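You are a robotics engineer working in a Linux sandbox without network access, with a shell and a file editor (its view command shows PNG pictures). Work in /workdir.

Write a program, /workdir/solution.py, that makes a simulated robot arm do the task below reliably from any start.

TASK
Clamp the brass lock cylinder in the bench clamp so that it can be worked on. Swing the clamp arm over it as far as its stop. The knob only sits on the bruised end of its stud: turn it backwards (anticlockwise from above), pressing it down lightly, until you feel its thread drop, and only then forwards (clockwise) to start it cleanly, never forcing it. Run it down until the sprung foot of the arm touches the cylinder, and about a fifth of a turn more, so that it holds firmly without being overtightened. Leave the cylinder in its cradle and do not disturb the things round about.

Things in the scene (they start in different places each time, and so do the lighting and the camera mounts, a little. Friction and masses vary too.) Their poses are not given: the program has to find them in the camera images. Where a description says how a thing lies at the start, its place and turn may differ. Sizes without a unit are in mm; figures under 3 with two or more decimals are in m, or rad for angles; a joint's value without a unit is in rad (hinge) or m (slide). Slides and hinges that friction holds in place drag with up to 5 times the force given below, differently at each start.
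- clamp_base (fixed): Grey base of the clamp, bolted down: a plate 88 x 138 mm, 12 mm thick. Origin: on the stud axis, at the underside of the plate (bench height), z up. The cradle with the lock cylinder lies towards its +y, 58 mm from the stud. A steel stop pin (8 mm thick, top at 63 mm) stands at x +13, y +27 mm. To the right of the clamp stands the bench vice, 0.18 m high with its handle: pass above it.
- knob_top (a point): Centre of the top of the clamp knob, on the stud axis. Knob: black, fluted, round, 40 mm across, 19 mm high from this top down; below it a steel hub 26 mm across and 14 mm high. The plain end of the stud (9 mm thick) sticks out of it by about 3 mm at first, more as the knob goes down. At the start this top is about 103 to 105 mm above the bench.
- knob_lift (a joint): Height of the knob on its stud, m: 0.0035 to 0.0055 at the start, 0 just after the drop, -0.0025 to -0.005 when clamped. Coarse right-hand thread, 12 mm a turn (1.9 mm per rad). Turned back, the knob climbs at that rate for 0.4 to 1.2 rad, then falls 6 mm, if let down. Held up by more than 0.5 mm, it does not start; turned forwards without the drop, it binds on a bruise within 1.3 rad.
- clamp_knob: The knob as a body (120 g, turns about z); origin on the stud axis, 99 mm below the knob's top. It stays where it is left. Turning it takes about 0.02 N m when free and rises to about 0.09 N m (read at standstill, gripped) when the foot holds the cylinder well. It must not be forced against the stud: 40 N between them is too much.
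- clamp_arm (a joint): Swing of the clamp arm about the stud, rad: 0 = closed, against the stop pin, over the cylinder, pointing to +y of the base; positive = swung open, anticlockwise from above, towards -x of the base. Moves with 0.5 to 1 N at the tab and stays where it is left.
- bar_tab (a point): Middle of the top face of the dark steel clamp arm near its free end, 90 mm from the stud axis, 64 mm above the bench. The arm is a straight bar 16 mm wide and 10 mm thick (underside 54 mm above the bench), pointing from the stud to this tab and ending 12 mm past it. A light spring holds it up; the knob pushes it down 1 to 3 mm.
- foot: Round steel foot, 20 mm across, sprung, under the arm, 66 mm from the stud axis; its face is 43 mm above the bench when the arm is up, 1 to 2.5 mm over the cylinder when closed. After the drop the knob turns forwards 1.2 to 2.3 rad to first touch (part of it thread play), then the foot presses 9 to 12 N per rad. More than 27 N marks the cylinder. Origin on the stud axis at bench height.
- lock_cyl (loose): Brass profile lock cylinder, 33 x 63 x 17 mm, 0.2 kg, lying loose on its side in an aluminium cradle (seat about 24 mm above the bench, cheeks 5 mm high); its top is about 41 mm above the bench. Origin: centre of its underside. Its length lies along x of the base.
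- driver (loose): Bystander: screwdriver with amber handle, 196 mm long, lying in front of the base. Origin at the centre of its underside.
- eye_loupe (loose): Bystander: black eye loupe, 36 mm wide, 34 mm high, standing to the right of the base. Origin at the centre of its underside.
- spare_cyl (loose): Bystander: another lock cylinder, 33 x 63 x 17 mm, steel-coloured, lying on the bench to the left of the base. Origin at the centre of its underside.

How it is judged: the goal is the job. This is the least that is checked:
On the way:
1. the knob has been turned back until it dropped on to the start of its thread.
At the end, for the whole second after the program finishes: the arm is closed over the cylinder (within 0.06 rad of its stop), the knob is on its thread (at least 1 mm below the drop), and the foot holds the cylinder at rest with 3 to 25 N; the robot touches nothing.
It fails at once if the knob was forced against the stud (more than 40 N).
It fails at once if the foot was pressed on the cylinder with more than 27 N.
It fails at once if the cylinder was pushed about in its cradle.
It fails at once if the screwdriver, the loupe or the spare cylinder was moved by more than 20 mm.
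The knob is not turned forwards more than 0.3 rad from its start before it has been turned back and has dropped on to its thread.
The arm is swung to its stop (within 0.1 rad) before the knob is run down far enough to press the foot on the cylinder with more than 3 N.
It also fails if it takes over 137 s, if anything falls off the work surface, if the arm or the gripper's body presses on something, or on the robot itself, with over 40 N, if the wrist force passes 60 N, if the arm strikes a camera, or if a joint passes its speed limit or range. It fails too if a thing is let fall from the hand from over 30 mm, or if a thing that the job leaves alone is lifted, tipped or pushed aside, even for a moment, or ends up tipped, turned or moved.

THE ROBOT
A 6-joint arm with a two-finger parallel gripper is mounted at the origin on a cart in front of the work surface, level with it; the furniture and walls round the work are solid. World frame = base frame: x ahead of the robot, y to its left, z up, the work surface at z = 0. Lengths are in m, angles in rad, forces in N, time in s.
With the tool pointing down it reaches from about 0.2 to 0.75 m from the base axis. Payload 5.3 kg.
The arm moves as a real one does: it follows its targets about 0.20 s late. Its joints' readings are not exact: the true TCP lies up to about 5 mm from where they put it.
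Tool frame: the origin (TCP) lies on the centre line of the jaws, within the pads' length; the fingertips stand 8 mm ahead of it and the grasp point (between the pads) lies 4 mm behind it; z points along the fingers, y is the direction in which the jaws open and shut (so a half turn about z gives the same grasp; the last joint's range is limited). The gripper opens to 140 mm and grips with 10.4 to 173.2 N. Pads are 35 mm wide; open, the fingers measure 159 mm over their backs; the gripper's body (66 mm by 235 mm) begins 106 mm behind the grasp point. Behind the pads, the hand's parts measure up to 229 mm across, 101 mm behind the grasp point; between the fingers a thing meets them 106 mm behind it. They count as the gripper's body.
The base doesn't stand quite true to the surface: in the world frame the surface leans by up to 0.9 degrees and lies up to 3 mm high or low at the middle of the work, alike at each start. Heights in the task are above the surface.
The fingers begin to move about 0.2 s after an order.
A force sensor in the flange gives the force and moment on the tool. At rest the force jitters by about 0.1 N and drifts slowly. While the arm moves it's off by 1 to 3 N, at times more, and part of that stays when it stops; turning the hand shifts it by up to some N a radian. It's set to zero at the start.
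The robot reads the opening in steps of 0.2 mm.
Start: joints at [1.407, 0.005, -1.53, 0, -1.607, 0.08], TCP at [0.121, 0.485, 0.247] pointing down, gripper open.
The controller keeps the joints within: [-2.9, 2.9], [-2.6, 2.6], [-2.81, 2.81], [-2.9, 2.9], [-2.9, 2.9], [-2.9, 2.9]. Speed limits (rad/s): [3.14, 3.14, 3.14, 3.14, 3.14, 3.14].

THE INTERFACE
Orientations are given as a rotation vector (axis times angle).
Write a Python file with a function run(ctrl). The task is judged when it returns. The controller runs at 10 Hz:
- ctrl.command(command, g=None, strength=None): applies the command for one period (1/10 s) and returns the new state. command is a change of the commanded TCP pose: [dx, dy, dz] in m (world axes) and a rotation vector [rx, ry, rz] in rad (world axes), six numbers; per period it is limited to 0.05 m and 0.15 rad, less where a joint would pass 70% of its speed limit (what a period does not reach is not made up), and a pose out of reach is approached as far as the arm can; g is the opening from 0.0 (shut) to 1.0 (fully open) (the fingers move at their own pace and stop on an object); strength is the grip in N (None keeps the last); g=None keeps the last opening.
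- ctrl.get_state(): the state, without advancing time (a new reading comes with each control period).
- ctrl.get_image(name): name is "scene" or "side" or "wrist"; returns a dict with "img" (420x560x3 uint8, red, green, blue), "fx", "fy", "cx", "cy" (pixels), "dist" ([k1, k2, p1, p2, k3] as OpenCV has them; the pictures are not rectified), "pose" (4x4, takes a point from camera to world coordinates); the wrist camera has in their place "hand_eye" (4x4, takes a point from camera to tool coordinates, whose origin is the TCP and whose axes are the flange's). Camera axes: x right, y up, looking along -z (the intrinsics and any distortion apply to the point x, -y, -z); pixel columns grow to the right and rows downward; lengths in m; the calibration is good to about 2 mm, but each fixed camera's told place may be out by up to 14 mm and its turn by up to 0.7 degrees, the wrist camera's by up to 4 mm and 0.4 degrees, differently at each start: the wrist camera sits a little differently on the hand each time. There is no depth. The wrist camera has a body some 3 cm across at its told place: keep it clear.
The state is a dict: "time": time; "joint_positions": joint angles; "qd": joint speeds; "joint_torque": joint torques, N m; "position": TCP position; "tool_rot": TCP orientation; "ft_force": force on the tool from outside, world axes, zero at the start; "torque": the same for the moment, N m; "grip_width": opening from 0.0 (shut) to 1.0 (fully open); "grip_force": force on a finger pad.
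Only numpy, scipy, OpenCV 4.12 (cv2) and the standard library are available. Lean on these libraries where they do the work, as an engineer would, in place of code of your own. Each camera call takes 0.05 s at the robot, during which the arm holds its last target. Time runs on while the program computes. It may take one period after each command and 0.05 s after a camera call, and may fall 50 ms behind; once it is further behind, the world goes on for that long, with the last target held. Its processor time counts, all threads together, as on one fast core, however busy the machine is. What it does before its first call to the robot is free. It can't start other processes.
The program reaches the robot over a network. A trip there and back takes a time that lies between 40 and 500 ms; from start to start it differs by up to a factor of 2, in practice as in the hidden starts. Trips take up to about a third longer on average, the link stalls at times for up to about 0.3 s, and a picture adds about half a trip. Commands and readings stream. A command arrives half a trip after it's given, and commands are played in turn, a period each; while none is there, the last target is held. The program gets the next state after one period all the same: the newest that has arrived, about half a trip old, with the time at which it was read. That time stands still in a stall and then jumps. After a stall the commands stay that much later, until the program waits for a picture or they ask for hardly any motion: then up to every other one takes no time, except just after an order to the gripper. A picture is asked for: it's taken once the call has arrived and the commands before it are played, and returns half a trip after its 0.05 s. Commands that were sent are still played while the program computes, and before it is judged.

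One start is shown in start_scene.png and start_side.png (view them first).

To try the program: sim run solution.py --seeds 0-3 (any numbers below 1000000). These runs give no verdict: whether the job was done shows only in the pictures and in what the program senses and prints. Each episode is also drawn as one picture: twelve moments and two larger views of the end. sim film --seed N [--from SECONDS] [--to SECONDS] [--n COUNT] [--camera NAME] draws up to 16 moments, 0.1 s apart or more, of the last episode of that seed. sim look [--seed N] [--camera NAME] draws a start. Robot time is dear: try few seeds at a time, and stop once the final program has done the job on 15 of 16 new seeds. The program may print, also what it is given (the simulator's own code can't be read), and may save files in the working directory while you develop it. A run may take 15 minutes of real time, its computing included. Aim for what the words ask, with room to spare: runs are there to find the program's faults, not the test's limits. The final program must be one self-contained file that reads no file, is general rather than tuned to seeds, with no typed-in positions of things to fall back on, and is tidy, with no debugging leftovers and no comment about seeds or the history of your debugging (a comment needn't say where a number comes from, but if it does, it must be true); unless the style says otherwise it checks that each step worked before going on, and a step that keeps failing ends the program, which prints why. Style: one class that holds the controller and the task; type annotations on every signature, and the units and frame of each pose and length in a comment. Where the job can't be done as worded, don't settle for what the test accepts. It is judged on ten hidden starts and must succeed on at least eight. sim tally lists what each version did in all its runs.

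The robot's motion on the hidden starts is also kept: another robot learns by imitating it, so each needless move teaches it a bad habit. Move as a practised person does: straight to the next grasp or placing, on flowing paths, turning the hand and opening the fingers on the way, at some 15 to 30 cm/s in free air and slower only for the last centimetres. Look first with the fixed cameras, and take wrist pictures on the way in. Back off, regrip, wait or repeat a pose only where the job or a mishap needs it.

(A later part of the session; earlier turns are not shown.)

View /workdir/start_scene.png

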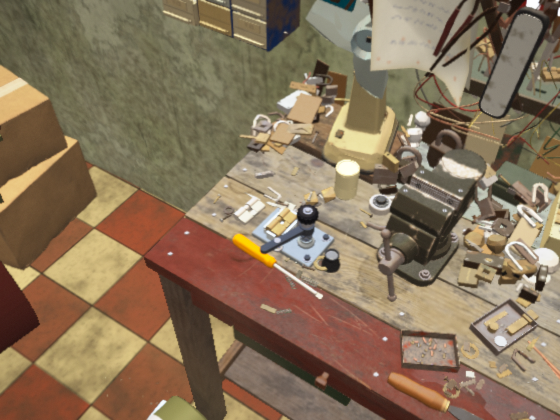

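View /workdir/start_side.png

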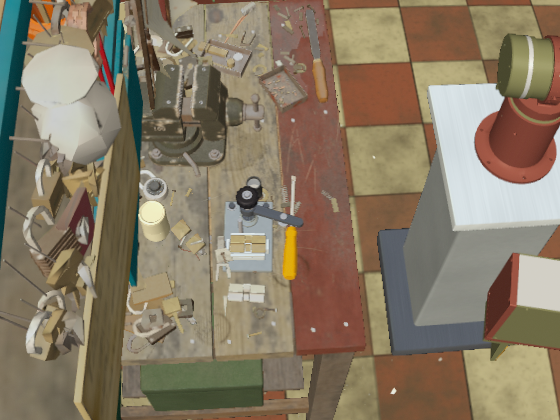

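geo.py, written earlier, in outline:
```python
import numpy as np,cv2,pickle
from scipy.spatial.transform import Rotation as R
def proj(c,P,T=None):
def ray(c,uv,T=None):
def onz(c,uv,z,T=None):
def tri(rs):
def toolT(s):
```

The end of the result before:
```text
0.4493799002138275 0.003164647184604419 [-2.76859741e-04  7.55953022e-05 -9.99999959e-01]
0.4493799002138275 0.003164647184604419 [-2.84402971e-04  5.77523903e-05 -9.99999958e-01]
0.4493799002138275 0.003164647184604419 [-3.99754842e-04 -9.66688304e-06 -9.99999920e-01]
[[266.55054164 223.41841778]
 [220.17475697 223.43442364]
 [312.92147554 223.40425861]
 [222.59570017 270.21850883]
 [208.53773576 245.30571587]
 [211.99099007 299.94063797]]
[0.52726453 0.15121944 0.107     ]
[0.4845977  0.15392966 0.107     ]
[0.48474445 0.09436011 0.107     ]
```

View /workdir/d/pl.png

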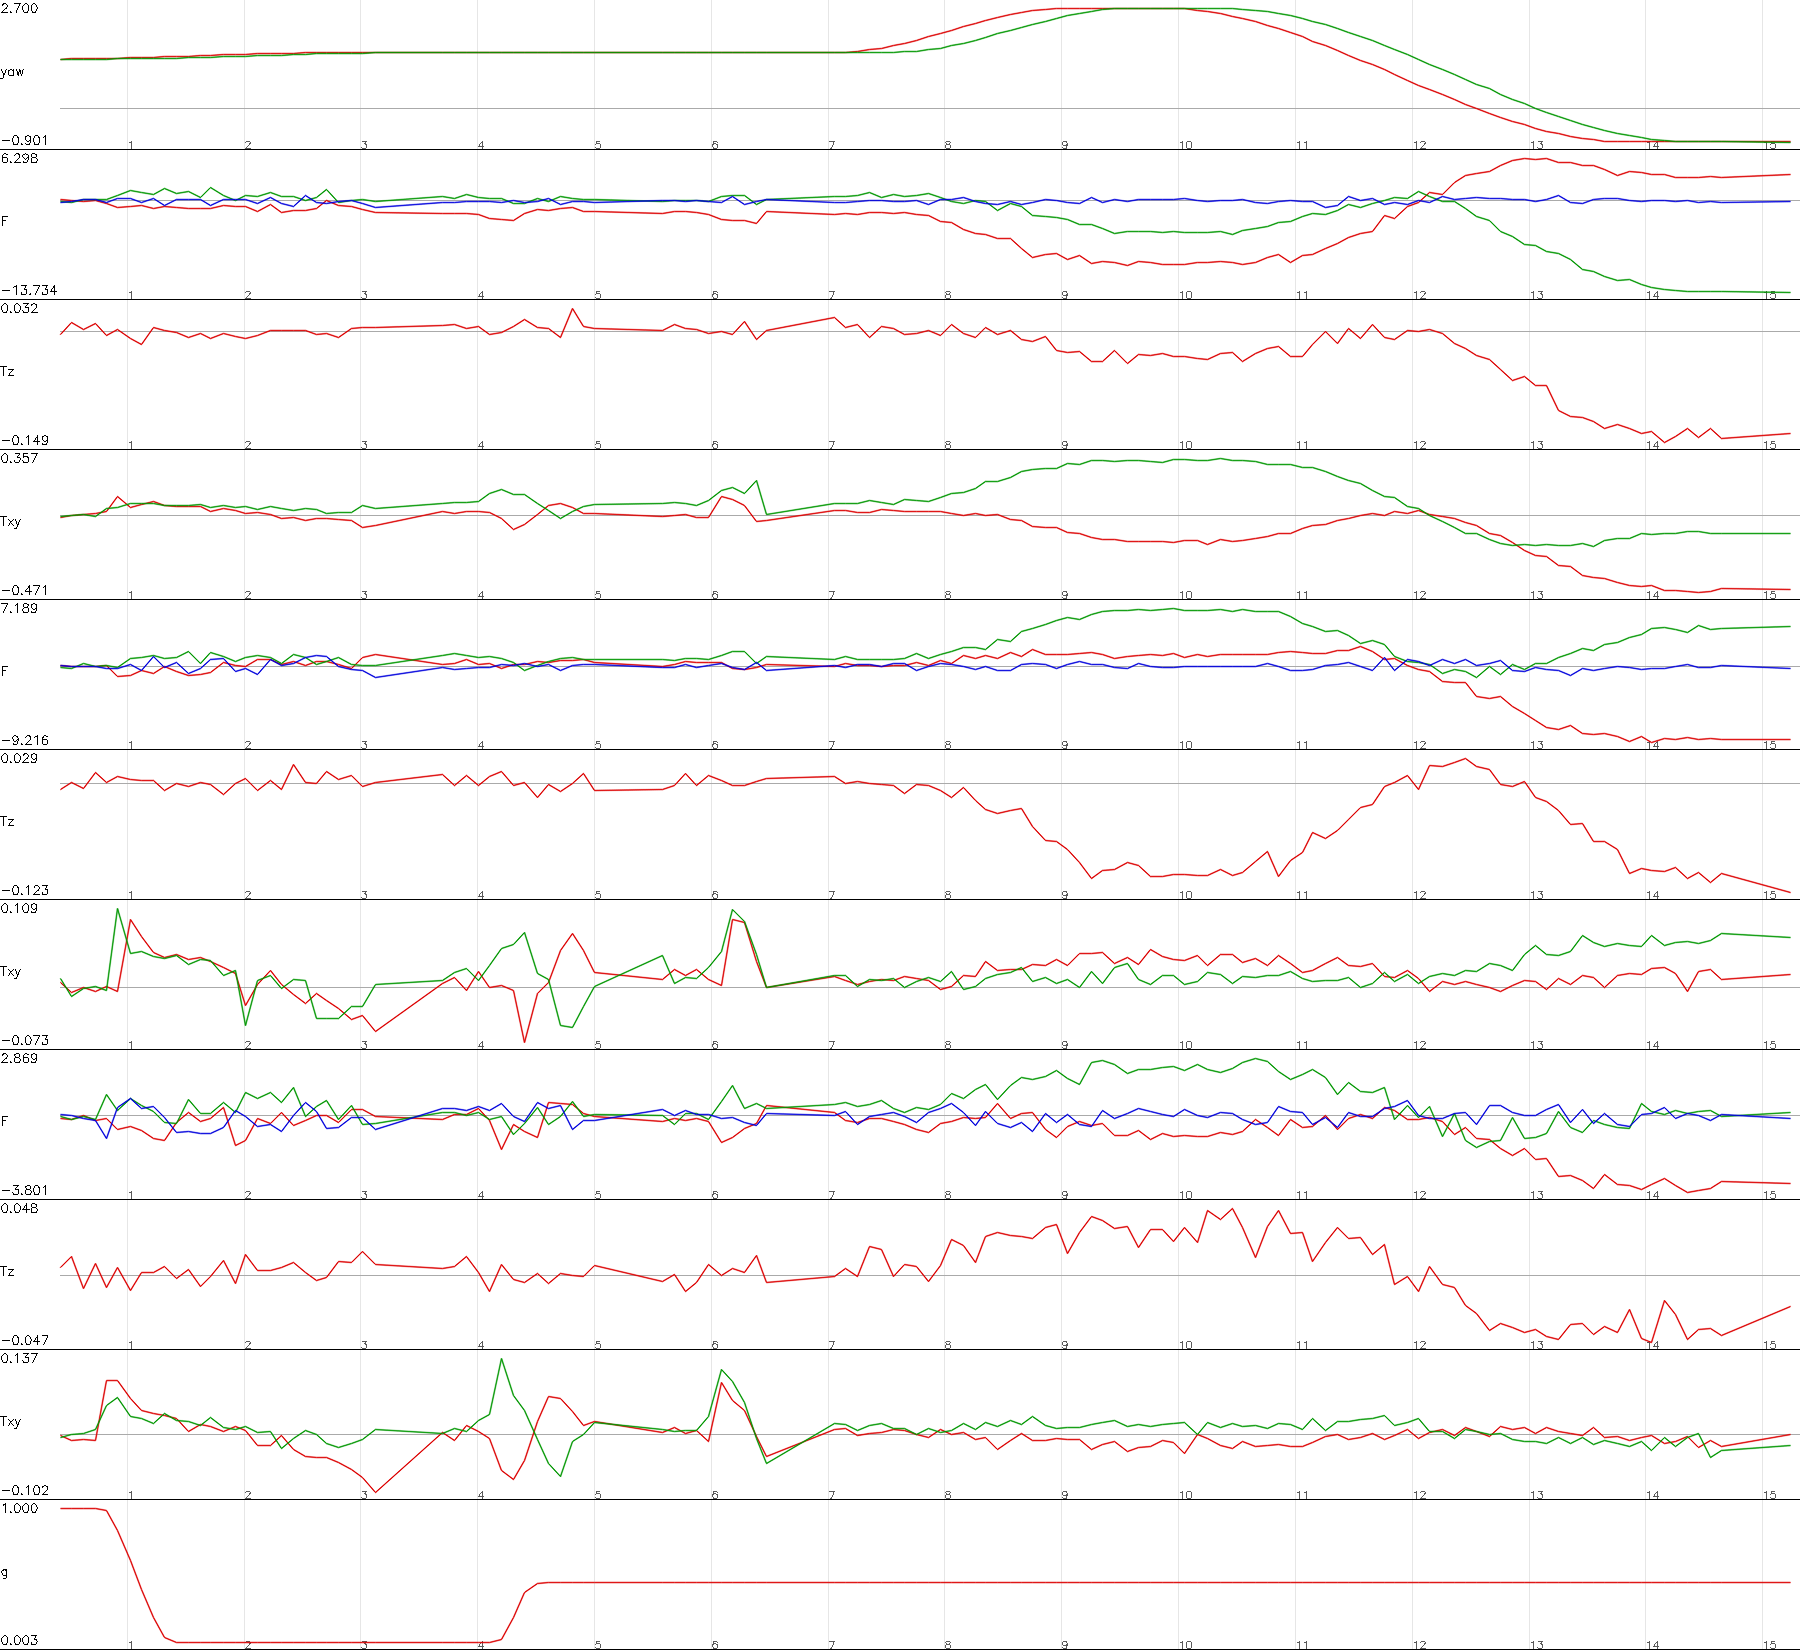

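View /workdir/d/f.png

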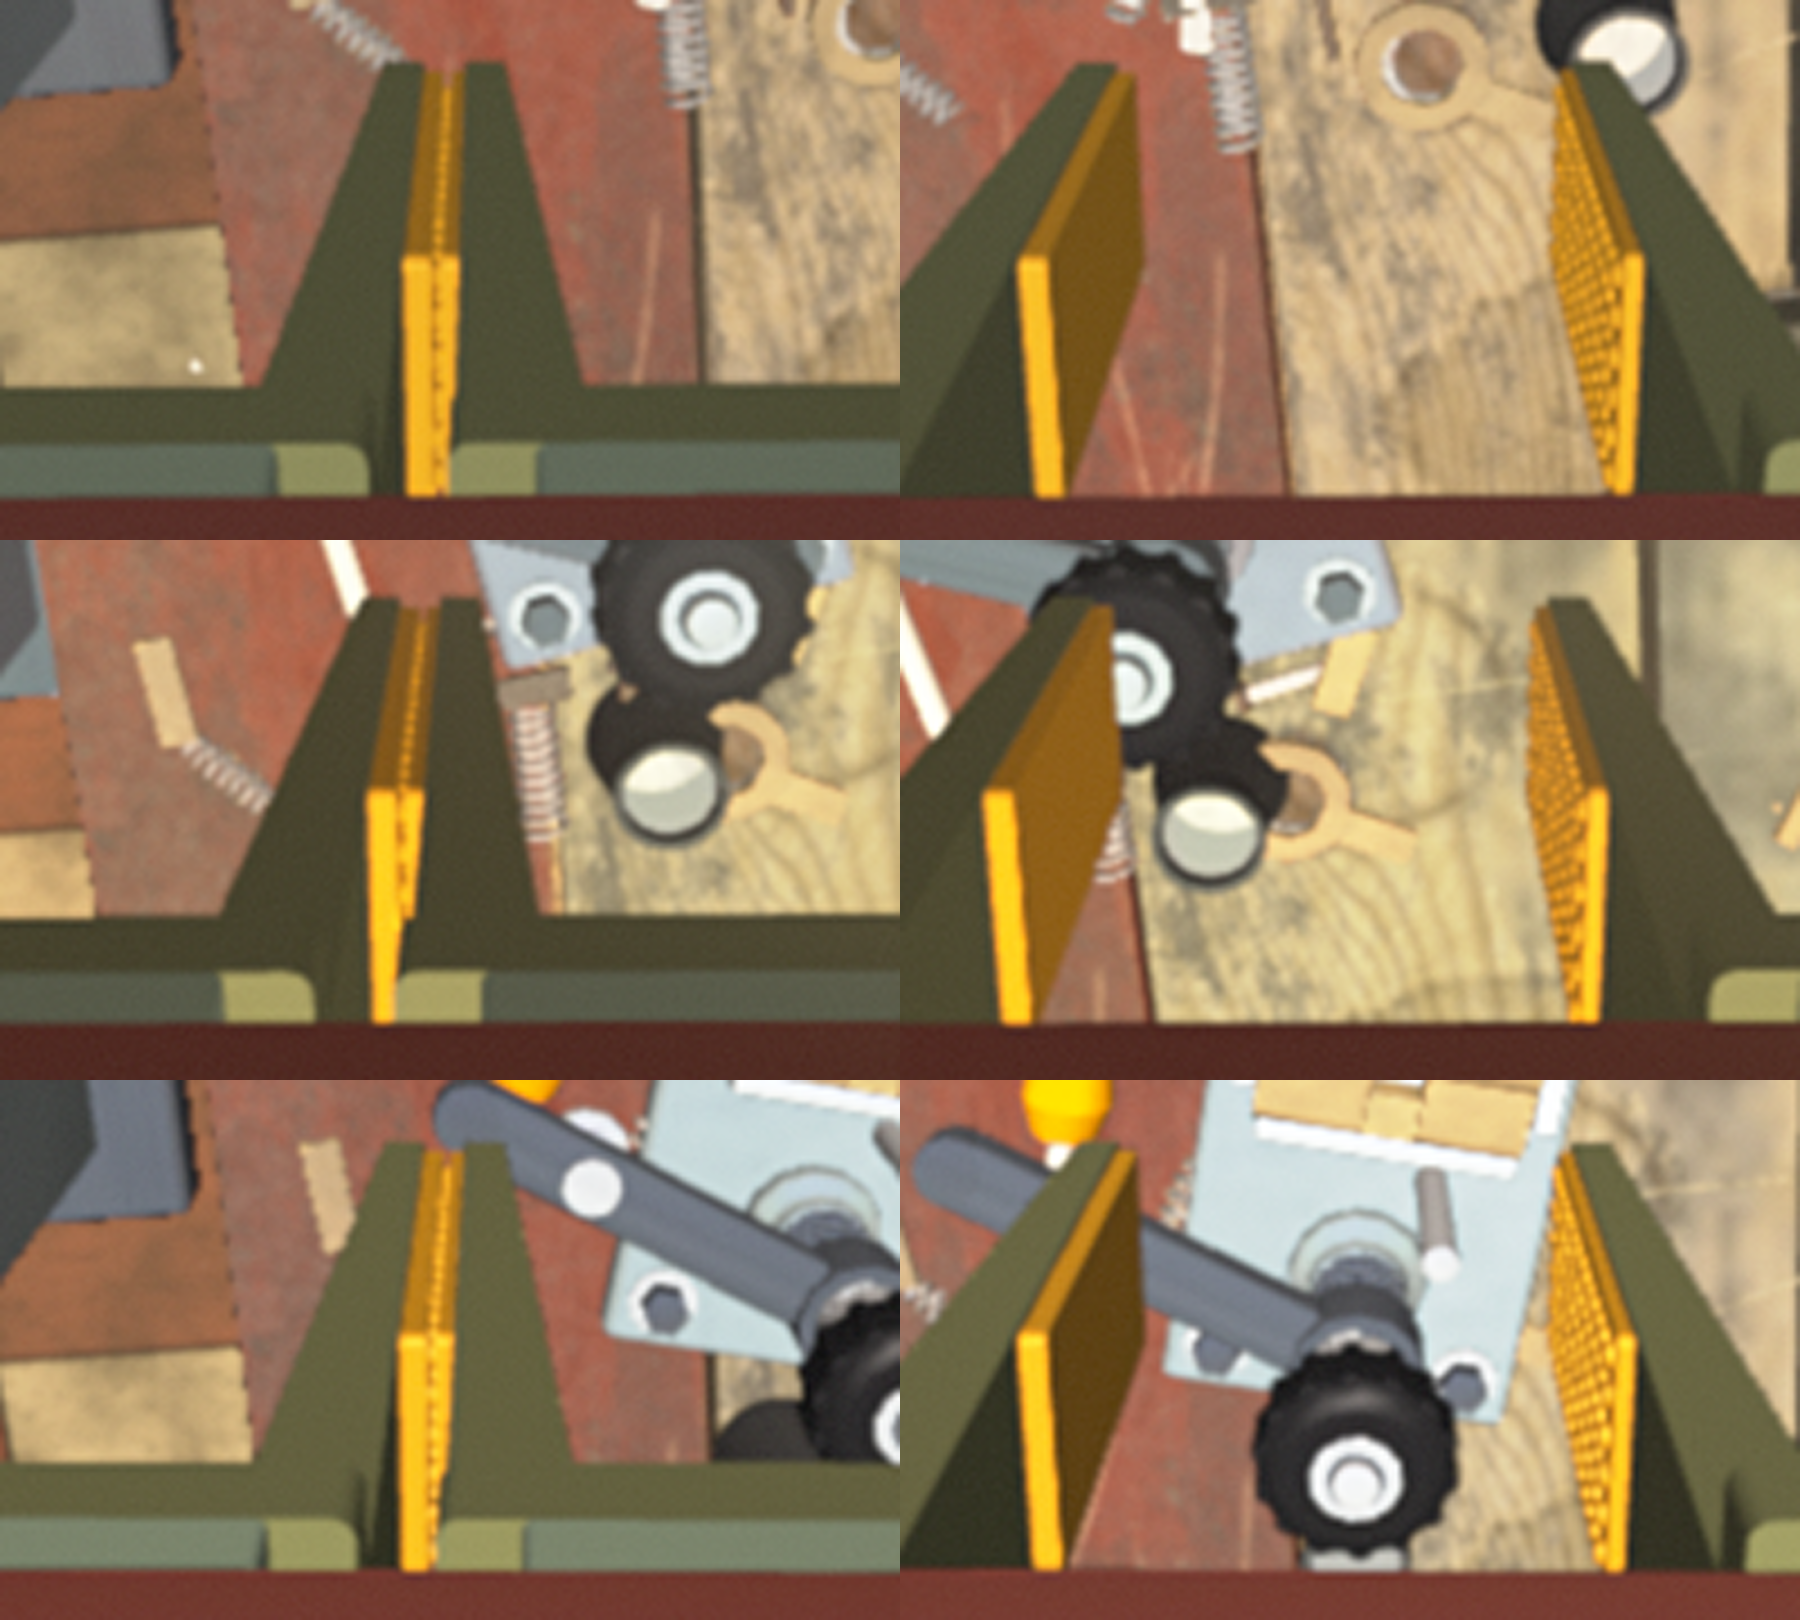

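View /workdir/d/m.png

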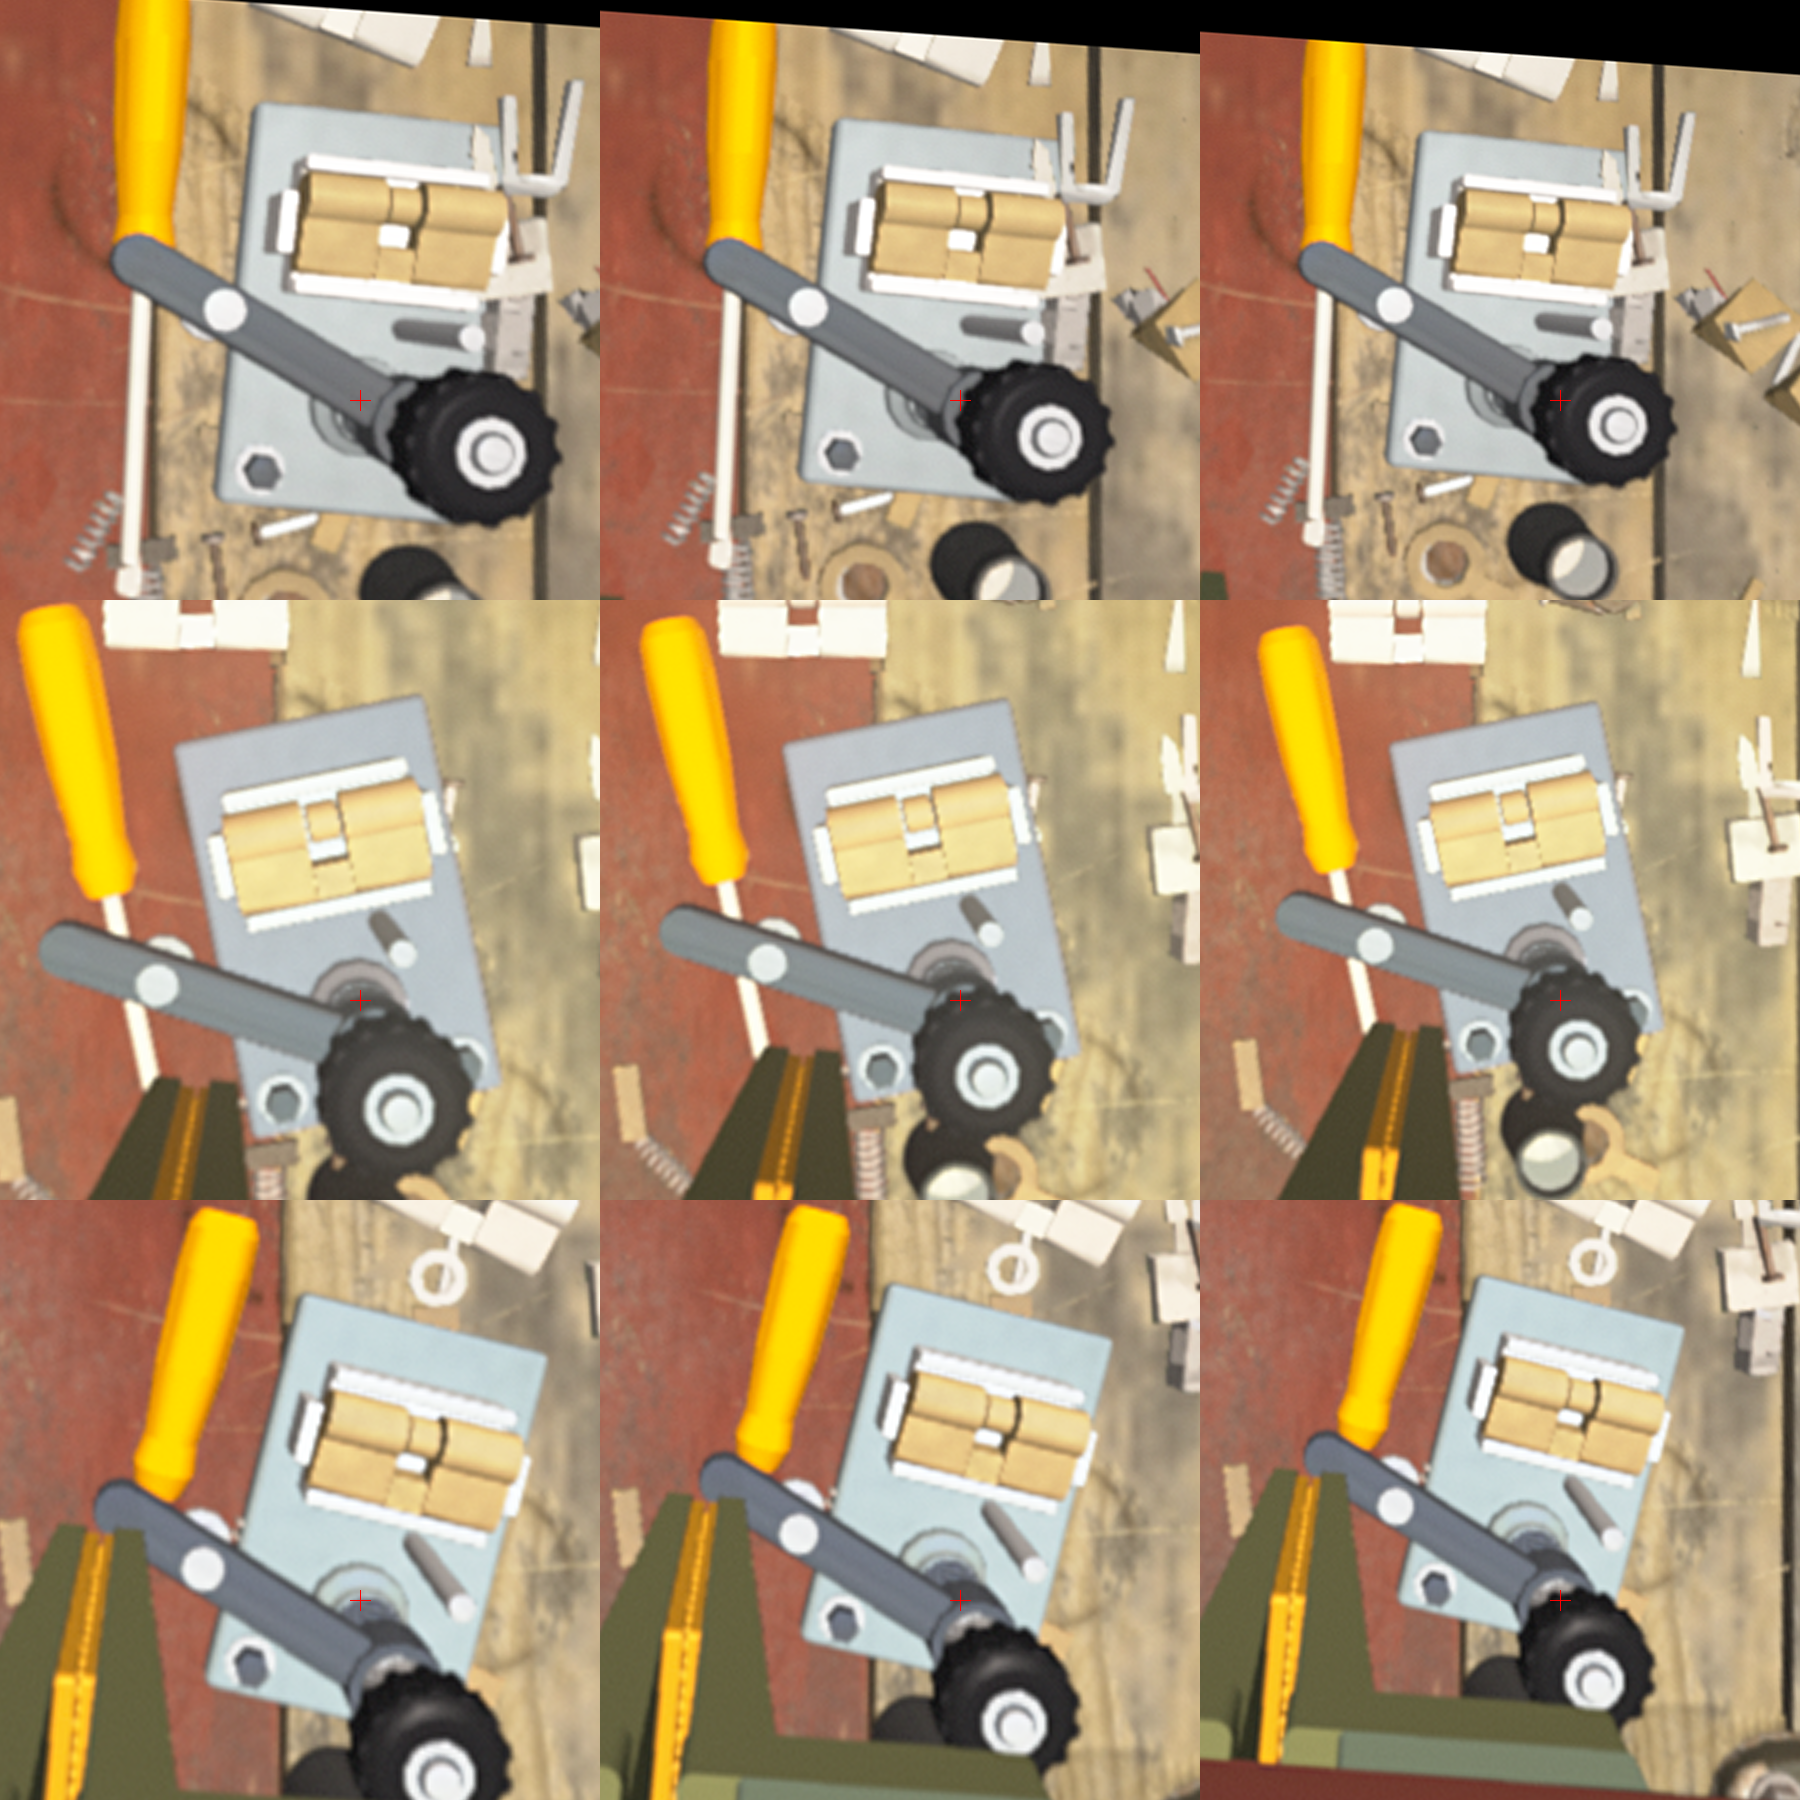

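```bash
cd /workdir; python3 -c "
from geo import *
np.set_printoptions(precision=4,suppress=True,linewidth=150)
for i in range(3):
    log,pics=pickle.load(open(f'd/p{i}.pkl','rb'))
    log=log[58:]
    y=np.array([np.arctan2(*toolT(s)[[1,0],0]) for c,s in log])
    W=np.array([np.r_[s['ft_force'],s['torque']] for c,s in log])
    for nm,A in (('h1',np.c_[y*0+1,np.cos(y),np.sin(y)]),('h1+lin',np.c_[y*0+1,np.cos(y),np.sin(y),y]),('h2',np.c_[y*0+1,np.cos(y),np.sin(y),np.cos(2*y),np.sin(2*y)])):
        c=np.linalg.lstsq(A,W,rcond=None)[0];print(i,nm,(W-A@c).std(0))
        if nm!='h1+lin':print(c)
# pad corners
for i,(l,r,tl,tr) in enumerate([((1032,258),(1634,254),(1115,64),(1575,62)),((997,792-540),(1598,790-540),(1090,598-540),(1550,598-540)),((1031,1337-1080),(1627,1338-1080),(1115,1142-1080),(1572,1144-1080))]):
    c=pickle.load(open(f'd/p{i}.pkl','rb'))[1][2][0];H=np.array(c['hand_eye'])
    f=lambda p:(170+(p[0]-900+.5)/4.5-.5,215+(p[1]+.5)/4.5-.5)
    for z in (-.04,-.045,-.05):print(z,onz(c,f(l),z,H),onz(c,f(r),z,H))
    print('tip',onz(c,f(tl),.008,H),onz(c,f(tr),.008,H))
"
```

```text
0 h1 [0.3832 0.3562 0.3307 0.0083 0.0087 0.0069]
[[-1.9935 -7.612  -0.0999 -0.2567  0.0844 -0.0752]
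 [ 8.0122  0.6489  0.0878  0.0205 -0.2764 -0.0059]
 [-0.4296  8.0154  0.0063  0.2804  0.0176  0.0775]]
0 h1+lin [0.3824 0.3542 0.3094 0.0081 0.0086 0.0067]
0 h2 [0.379  0.3554 0.3061 0.0081 0.0086 0.0066]
[[-1.8232 -7.5934  0.0903 -0.2581  0.0832 -0.0716]
 [ 7.8356  0.633  -0.0922  0.0217 -0.2751 -0.0093]
 [-0.6584  8.0076 -0.1622  0.2814  0.0198  0.074 ]
 [-0.1031  0.0343  0.1159 -0.0017  0.0024  0.0013]
 [ 0.1862  0.0336  0.2755 -0.0022 -0.0008  0.0049]]
1 h1 [0.3157 0.3045 0.3702 0.0075 0.0074 0.0076]
[[-3.4834  4.6681 -0.0606  0.0254  0.0371 -0.0816]
 [-3.3335 -4.18    0.0306 -0.0216  0.0101  0.0609]
 [ 4.1159 -3.3984  0.2487 -0.0105 -0.0263  0.0814]]
1 h1+lin [0.3055 0.3045 0.3666 0.0074 0.0073 0.0076]
1 h2 [0.3035 0.3044 0.3317 0.0074 0.0072 0.0075]
[[-3.4909  4.6982  0.4603  0.0219  0.033  -0.0842]
 [-3.3158 -4.211  -0.505  -0.018   0.0141  0.0636]
 [ 4.1838 -3.439  -0.4433 -0.0056 -0.0218  0.085 ]
 [ 0.1518 -0.0179 -0.2823  0.0026 -0.      0.0018]
 [ 0.0373  0.0327  0.5745 -0.0035 -0.0052 -0.0028]]
2 h1 [0.2926 0.3641 0.318  0.0074 0.0081 0.0083]
[[-1.929   0.9539 -0.0322 -0.0094  0.001  -0.0032]
 [-0.3056 -1.8679  0.1089  0.0146 -0.0098 -0.0353]
 [ 1.8397 -0.456   0.0823  0.0104  0.0153  0.0122]]
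2 h1+lin [0.2925 0.3631 0.3141 0.0073 0.0081 0.0083]
2 h2 [0.2919 0.3611 0.3097 0.0072 0.0081 0.0083]
[[-1.9155  0.8333  0.1651 -0.0137 -0.0003 -0.0038]
 [-0.3168 -1.7486 -0.0872  0.0191 -0.0084 -0.0348]
 [ 1.8351 -0.3224 -0.1408  0.0163  0.0169  0.0124]
 [ 0.0285 -0.0024 -0.009   0.003   0.0004 -0.0009]
 [ 0.0253 -0.154   0.2482 -0.0046 -0.0015 -0.0009]]
-0.04 [ 0.0061 -0.0353 -0.04  ] [ 0.0066  0.0376 -0.04  ]
-0.045 [ 0.0087 -0.034  -0.045 ] [ 0.0092  0.0367 -0.045 ]
-0.05 [ 0.0113 -0.0326 -0.05  ] [ 0.0117  0.0358 -0.05  ]
tip [ 0.0136 -0.0336  0.008 ] [0.0139 0.0362 0.008 ]
-0.04 [ 0.0069 -0.0395 -0.04  ] [ 0.0071  0.0332 -0.04  ]
-0.045 [ 0.0094 -0.038  -0.045 ] [ 0.0097  0.0324 -0.045 ]
-0.05 [ 0.012  -0.0365 -0.05  ] [ 0.0122  0.0317 -0.05  ]
tip [ 0.0146 -0.0373  0.008 ] [0.0146 0.0324 0.008 ]
-0.04 [ 0.0062 -0.0354 -0.04  ] [ 0.006   0.0368 -0.04  ]
-0.045 [ 0.0088 -0.0341 -0.045 ] [ 0.0086  0.0359 -0.045 ]
-0.05 [ 0.0114 -0.0327 -0.05  ] [ 0.0112  0.035  -0.05  ]
tip [ 0.0139 -0.0336  0.008 ] [0.0136 0.0357 0.008 ]
```

```bash
cd /workdir; cat > ba.py <<'E'
from geo import *
from scipy.optimize import least_squares
np.set_printoptions(precision=4,suppress=True,linewidth=150)
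sift=cv2.SIFT_create(contrastThreshold=.02,enable_precise_upscale=True);data=[]
mask=np.zeros((420,560),np.uint8);mask[:295]=255;mask[220:,150:390]=0
P=[pickle.load(open(f'd/p{i}.pkl','rb'))[1] for i in range(3)]
c0=P[0][0][0];H0=np.array(c0['hand_eye'])
for i in range(3):
    F=[sift.detectAndCompute(cv2.cvtColor(p[0]['img'],cv2.COLOR_RGB2GRAY),mask) for p in P[i]]
    for a in range(4):
        for b in range(a):
            m=[x for x,y in cv2.BFMatcher().knnMatch(F[a][1],F[b][1],2) if x.distance<.65*y.distance]
            data.append((i,toolT(P[i][a][1]),toolT(P[i][b][1]),np.array([F[a][0][x.queryIdx].pt for x in m]),np.array([F[b][0][x.trainIdx].pt for x in m])))
print([len(d[3]) for d in data])
def HE(x,i):
    H=H0.copy();v=x[4+5*i:9+5*i];H[:2,3]+=v[:2];H[:3,:3]=R.from_rotvec(v[2:]).as_matrix()@H[:3,:3];return H
def cam(x):return dict(fx=c0['fx']*(1+x[0]),fy=c0['fx']*(1+x[0]),cx=c0['cx']+x[1]*300,cy=c0['cy']+x[2]*300,dist=[c0['dist'][0]+x[3],0,0,0,0])
def res(x):
    c=cam(x);K=np.array([[c['fx'],0,c['cx']],[0,c['fy'],c['cy']],[0,0,1]]);o=[]
    for i,A,B,u,v in data:
        A=A@HE(x,i);B=B@HE(x,i)
        def rr(T,u):
            n=cv2.undistortPoints(u[:,None],K,np.array(c['dist']))[:,0];d=np.c_[n[:,0],-n[:,1],-np.ones(len(n))]@T[:3,:3].T;return d
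        da,db=rr(A,u),rr(B,v);n=np.cross(A[:3,3]-B[:3,3],da);n/=np.linalg.norm(n,axis=1)[:,None]
        o.append((n*db).sum(1)*c['fx'])
    return np.r_[np.concatenate(o),x*20]
r=least_squares(res,np.zeros(19),loss='soft_l1');r=least_squares(res,r.x,loss='cauchy',f_scale=.4)
print(r.x[:4],r.x[4:].reshape(3,5),np.median(abs(r.fun)),np.sqrt(np.diag(np.linalg.inv(r.jac.T@r.jac)))*.25,sep='\n')
c=cam(r.x)
for i,(l,rr,tl,tr) in enumerate([((1018,256),(1645,252),(1115,64),(1575,62)),((983,790-540),(1609,788-540),(1090,598-540),(1550,598-540)),((1017,1335-1080),(1638,1336-1080),(1115,1142-1080),(1572,1144-1080))]):
    H=HE(r.x,i);f=lambda p:(170+(p[0]-900+.5)/4.5-.5,215+(p[1]+.5)/4.5-.5)
    for z in (-.05,-.055):print(z,onz(c,f(l),z,H),onz(c,f(rr),z,H))
    print('tip',onz(c,f(tl),.008,H),onz(c,f(tr),.008,H))
cv2.imwrite('d/f.png',np.vstack([cv2.resize(pickle.load(open(f'd/s{i}.pkl','rb'))['wrist']['img'][215:335,80:460],None,fx=4.5,fy=4.5,interpolation=cv2.INTER_CUBIC) for i in (1,2,0)])[...,::-1])
E
python3 ba.py; for s in 10 11 12 13 14 15 16 17 18 19 20 21; do sim look --seed $s --camera side; done >/dev/null; python3 -c "
import cv2,glob,numpy as np,os
f=sorted(glob.glob('pics/look_*'),key=os.path.getmtime)[-12:]
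I=[cv2.resize(cv2.imread(x)[140:330,150:350],None,fx=2.3,fy=2.3) for x in f]
cv2.imwrite('d/m.png',np.vstack([np.hstack(I[k:k+4]) for k in (0,4,8)]))"
```

View /workdir/d/f.png

View /workdir/d/m.png

```text
[174, 160, 262, 65, 65, 58, 228, 204, 280, 74, 77, 70, 255, 233, 334, 73, 70, 87]
[-1.  0.  0.  0.]
[[ 0.  0. -0.  0. -0.]
 [ 0.  0. -0.  0. -0.]
 [ 0.  0. -0.  0. -0.]]
5.1190138570098915e-08
[0.0003 0.0125 0.0125 0.0125 0.0125 0.0125 0.0125 0.0125 0.0125 0.0125 0.0125 0.0125 0.0125 0.0125 0.0125 0.0125 0.0125 0.0125 0.0125]
-0.05 [ 0.0467  0.0079 -0.05  ] [ 0.0466  0.008  -0.05  ]
-0.055 [ 0.0481  0.0079 -0.055 ] [ 0.0481  0.008  -0.055 ]
tip [0.0303 0.0078 0.008 ] [0.0303 0.008  0.008 ]
-0.05 [ 0.0467  0.0079 -0.05  ] [ 0.0466  0.008  -0.05  ]
-0.055 [ 0.0481  0.0079 -0.055 ] [ 0.048  0.008 -0.055]
tip [0.0303 0.0079 0.008 ] [0.0303 0.0081 0.008 ]
-0.05 [ 0.0467  0.0079 -0.05  ] [ 0.0466  0.008  -0.05  ]
-0.055 [ 0.0481  0.0079 -0.055 ] [ 0.0481  0.008  -0.055 ]
tip [0.0303 0.0078 0.008 ] [0.0303 0.008  0.008 ]
```

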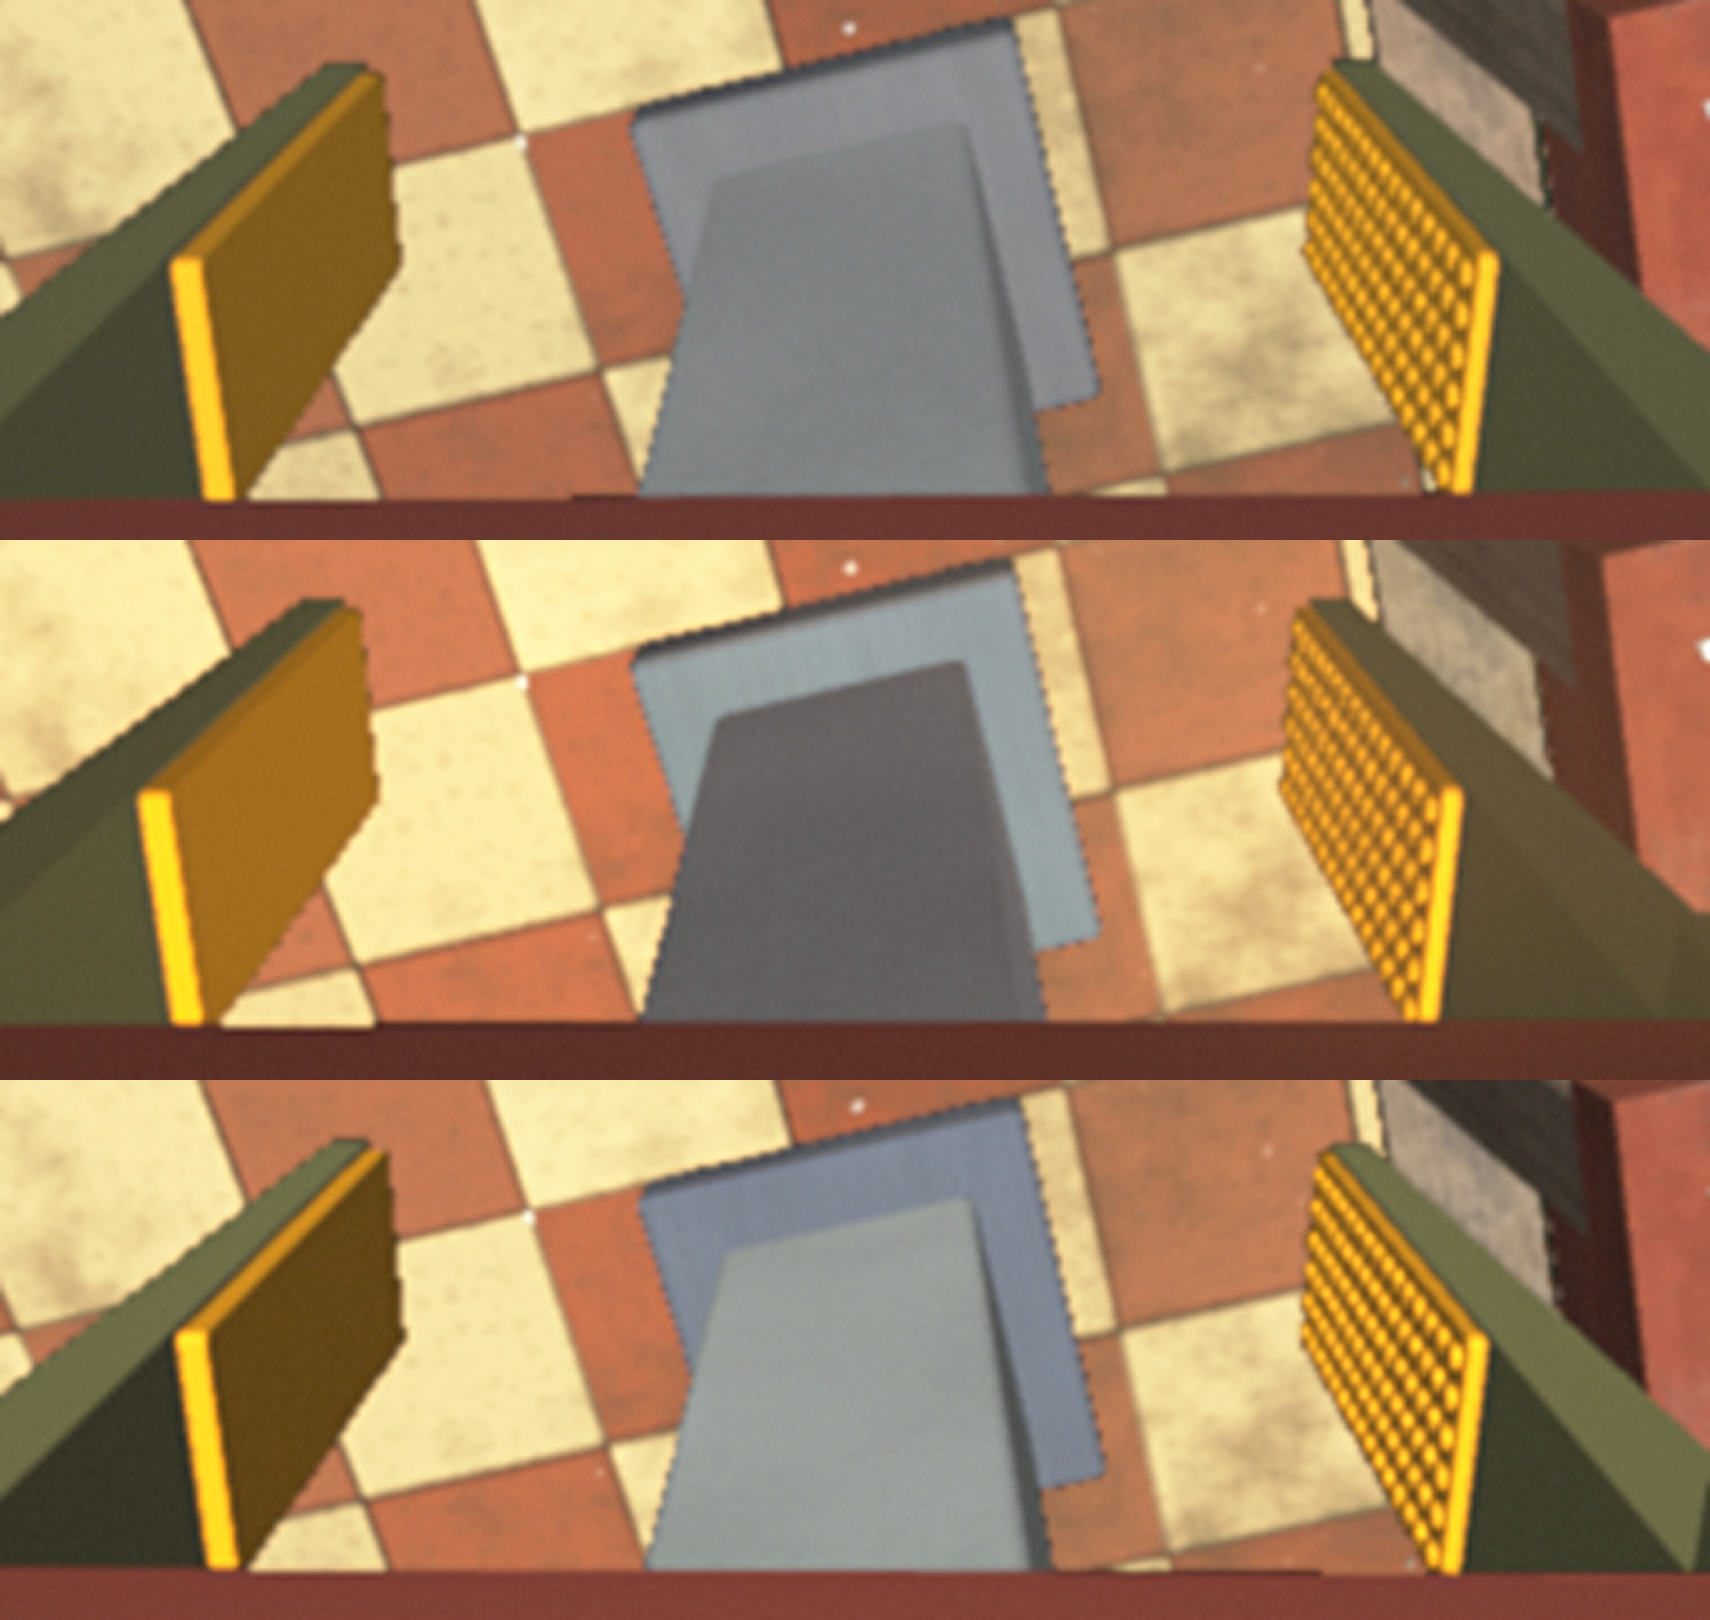

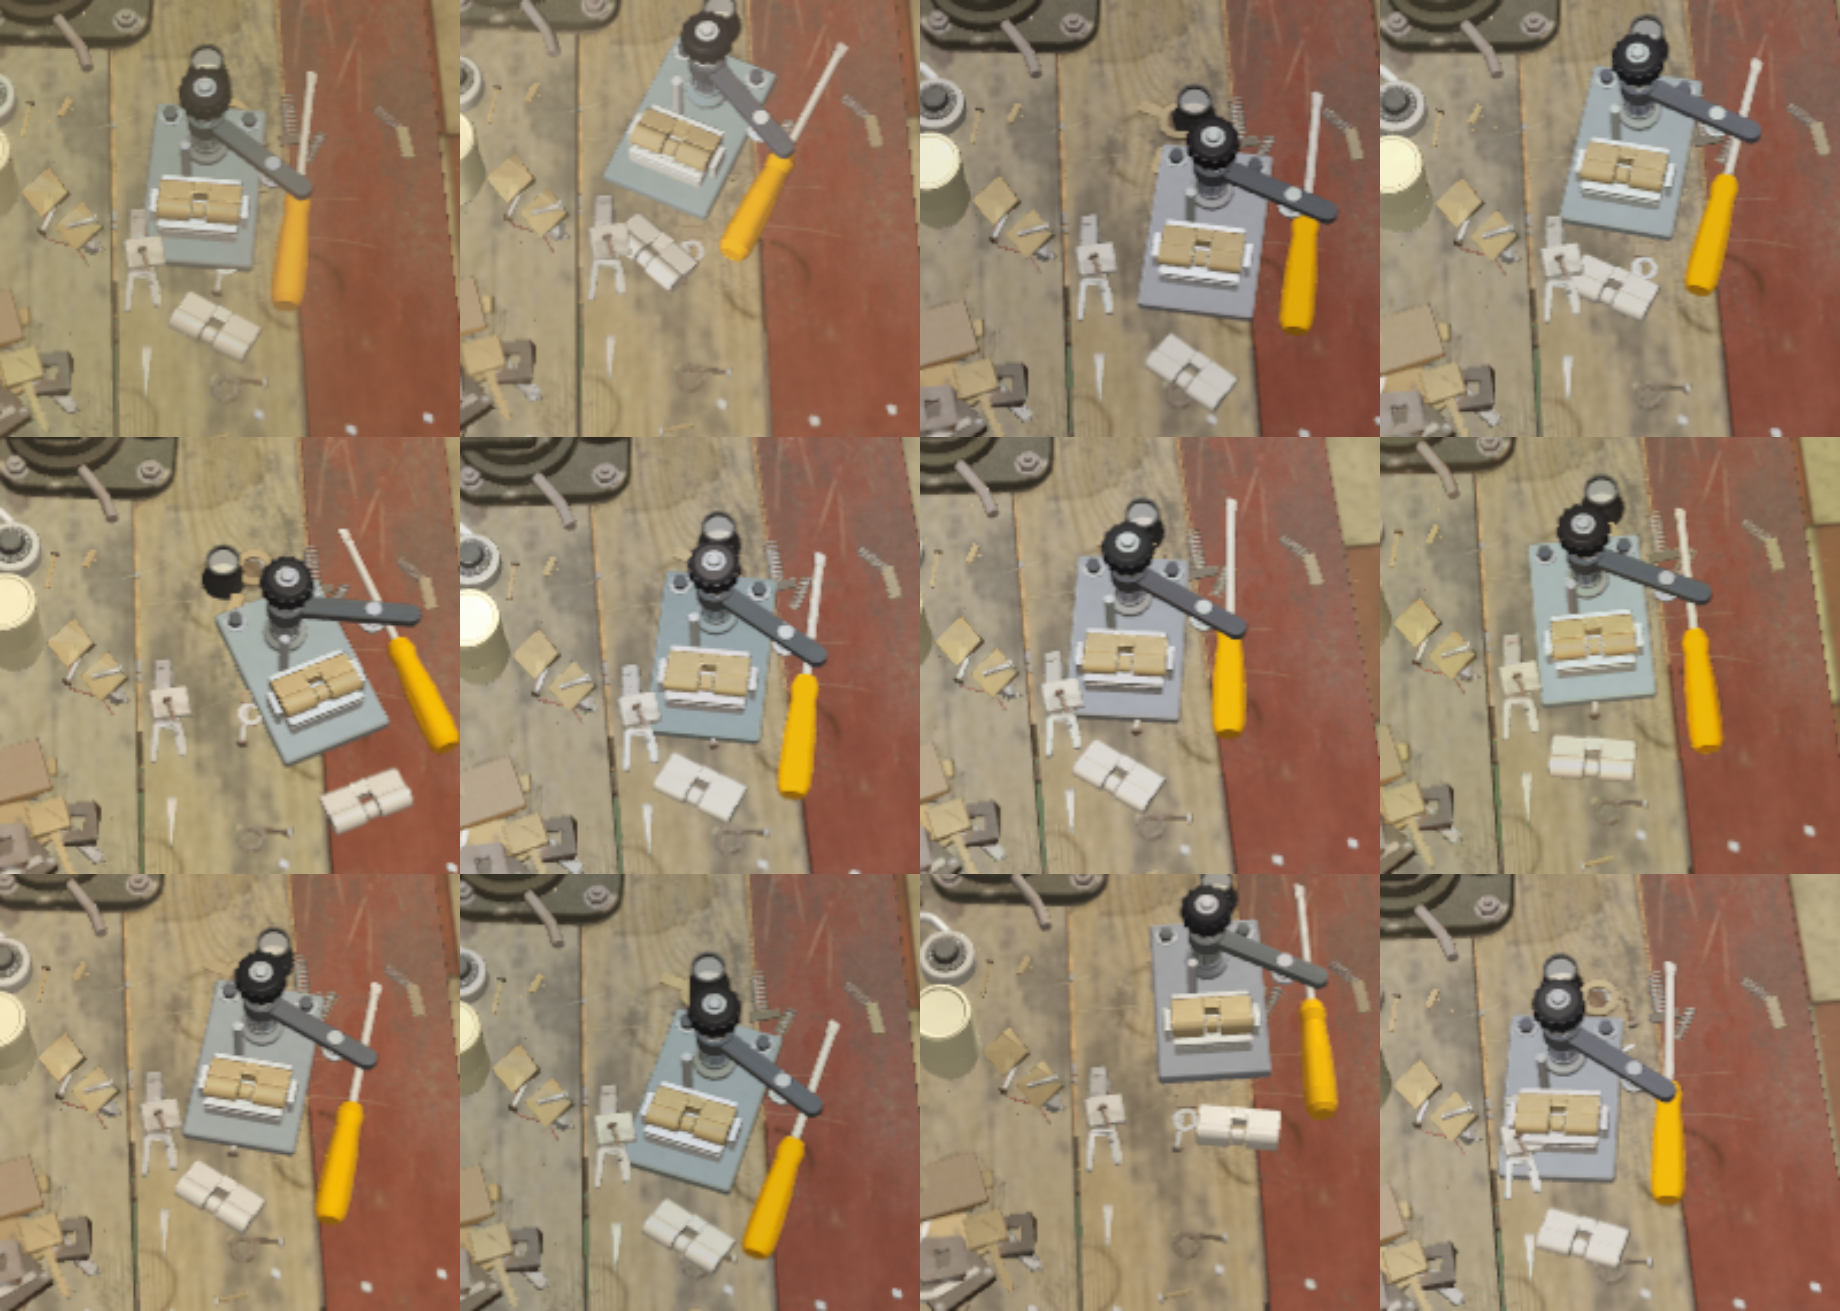

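```bash
cd /workdir; sed -i "s/sum(1)\*c\['fx'\])/sum(1)\/np.linalg.norm(db,axis=1)*c0['fx'])/" ba.py
cat >> ba.py <<'E'
print('open')
for i,(l,rr) in enumerate([((171,259),(1499,255)),((139,792-540),(1464,790-540)),((176,1332-1080),(1487,1337-1080))]):
    H=HE(r.x,i);f=lambda p:(80+(p[0]+.5)/4.5-.5,215+(p[1]+.5)/4.5-.5)
    for z in (-.05,-.055):print(z,onz(c,f(l),z,H),onz(c,f(rr),z,H))
E
python3 ba.py
```

```text
[174, 160, 262, 65, 65, 58, 228, 204, 280, 74, 77, 70, 255, 233, 334, 73, 70, 87]
[132.4777  -0.0002  74.1862   5.8937]
[[-0.0035  0.0708  0.0001 -0.0007 -0.5185]
 [83.4595 -0.     -0.0007 -1.5564  0.0012]
 [ 0.003   0.009   0.0004 -0.001  -0.6726]]
0.023138388257705422
[9.397  0.0125 5.9123 0.3925 0.0124 0.0129 0.0023 0.0085 0.0631 9.0692 0.0125 0.0082 0.0187 0.0078 0.0122 0.0085 0.0029 0.0084 0.0572]
-0.05 [ 0.0853  0.0785 -0.05  ] [ 0.0854  0.0787 -0.05  ]
-0.055 [ 0.0853  0.0785 -0.055 ] [ 0.0854  0.0787 -0.055 ]
tip [0.0853 0.0785 0.008 ] [0.0854 0.0787 0.008 ]
-0.05 [74.1575 -0.0033 -0.05  ] [74.157   0.0127 -0.05  ]
-0.055 [74.4718 -0.003  -0.055 ] [74.4714  0.0125 -0.055 ]
tip [70.5309 -0.0039  0.008 ] [70.53    0.0125  0.008 ]
-0.05 [ 0.0917  0.0167 -0.05  ] [ 0.0918  0.0169 -0.05  ]
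-0.055 [ 0.0917  0.0167 -0.055 ] [ 0.0918  0.0169 -0.055 ]
tip [0.0917 0.0166 0.008 ] [0.0919 0.0168 0.008 ]
open
-0.05 [ 0.0852  0.0784 -0.05  ] [ 0.0855  0.0788 -0.05  ]
-0.055 [ 0.0852  0.0784 -0.055 ] [ 0.0854  0.0788 -0.055 ]
-0.05 [74.1552 -0.0123 -0.05  ] [74.1539  0.0217 -0.05  ]
-0.055 [74.4696 -0.0116 -0.055 ] [74.4684  0.0212 -0.055 ]
-0.05 [ 0.0916  0.0166 -0.05  ] [ 0.0919  0.017  -0.05  ]
-0.055 [ 0.0916  0.0166 -0.055 ] [ 0.0919  0.017  -0.055 ]
```

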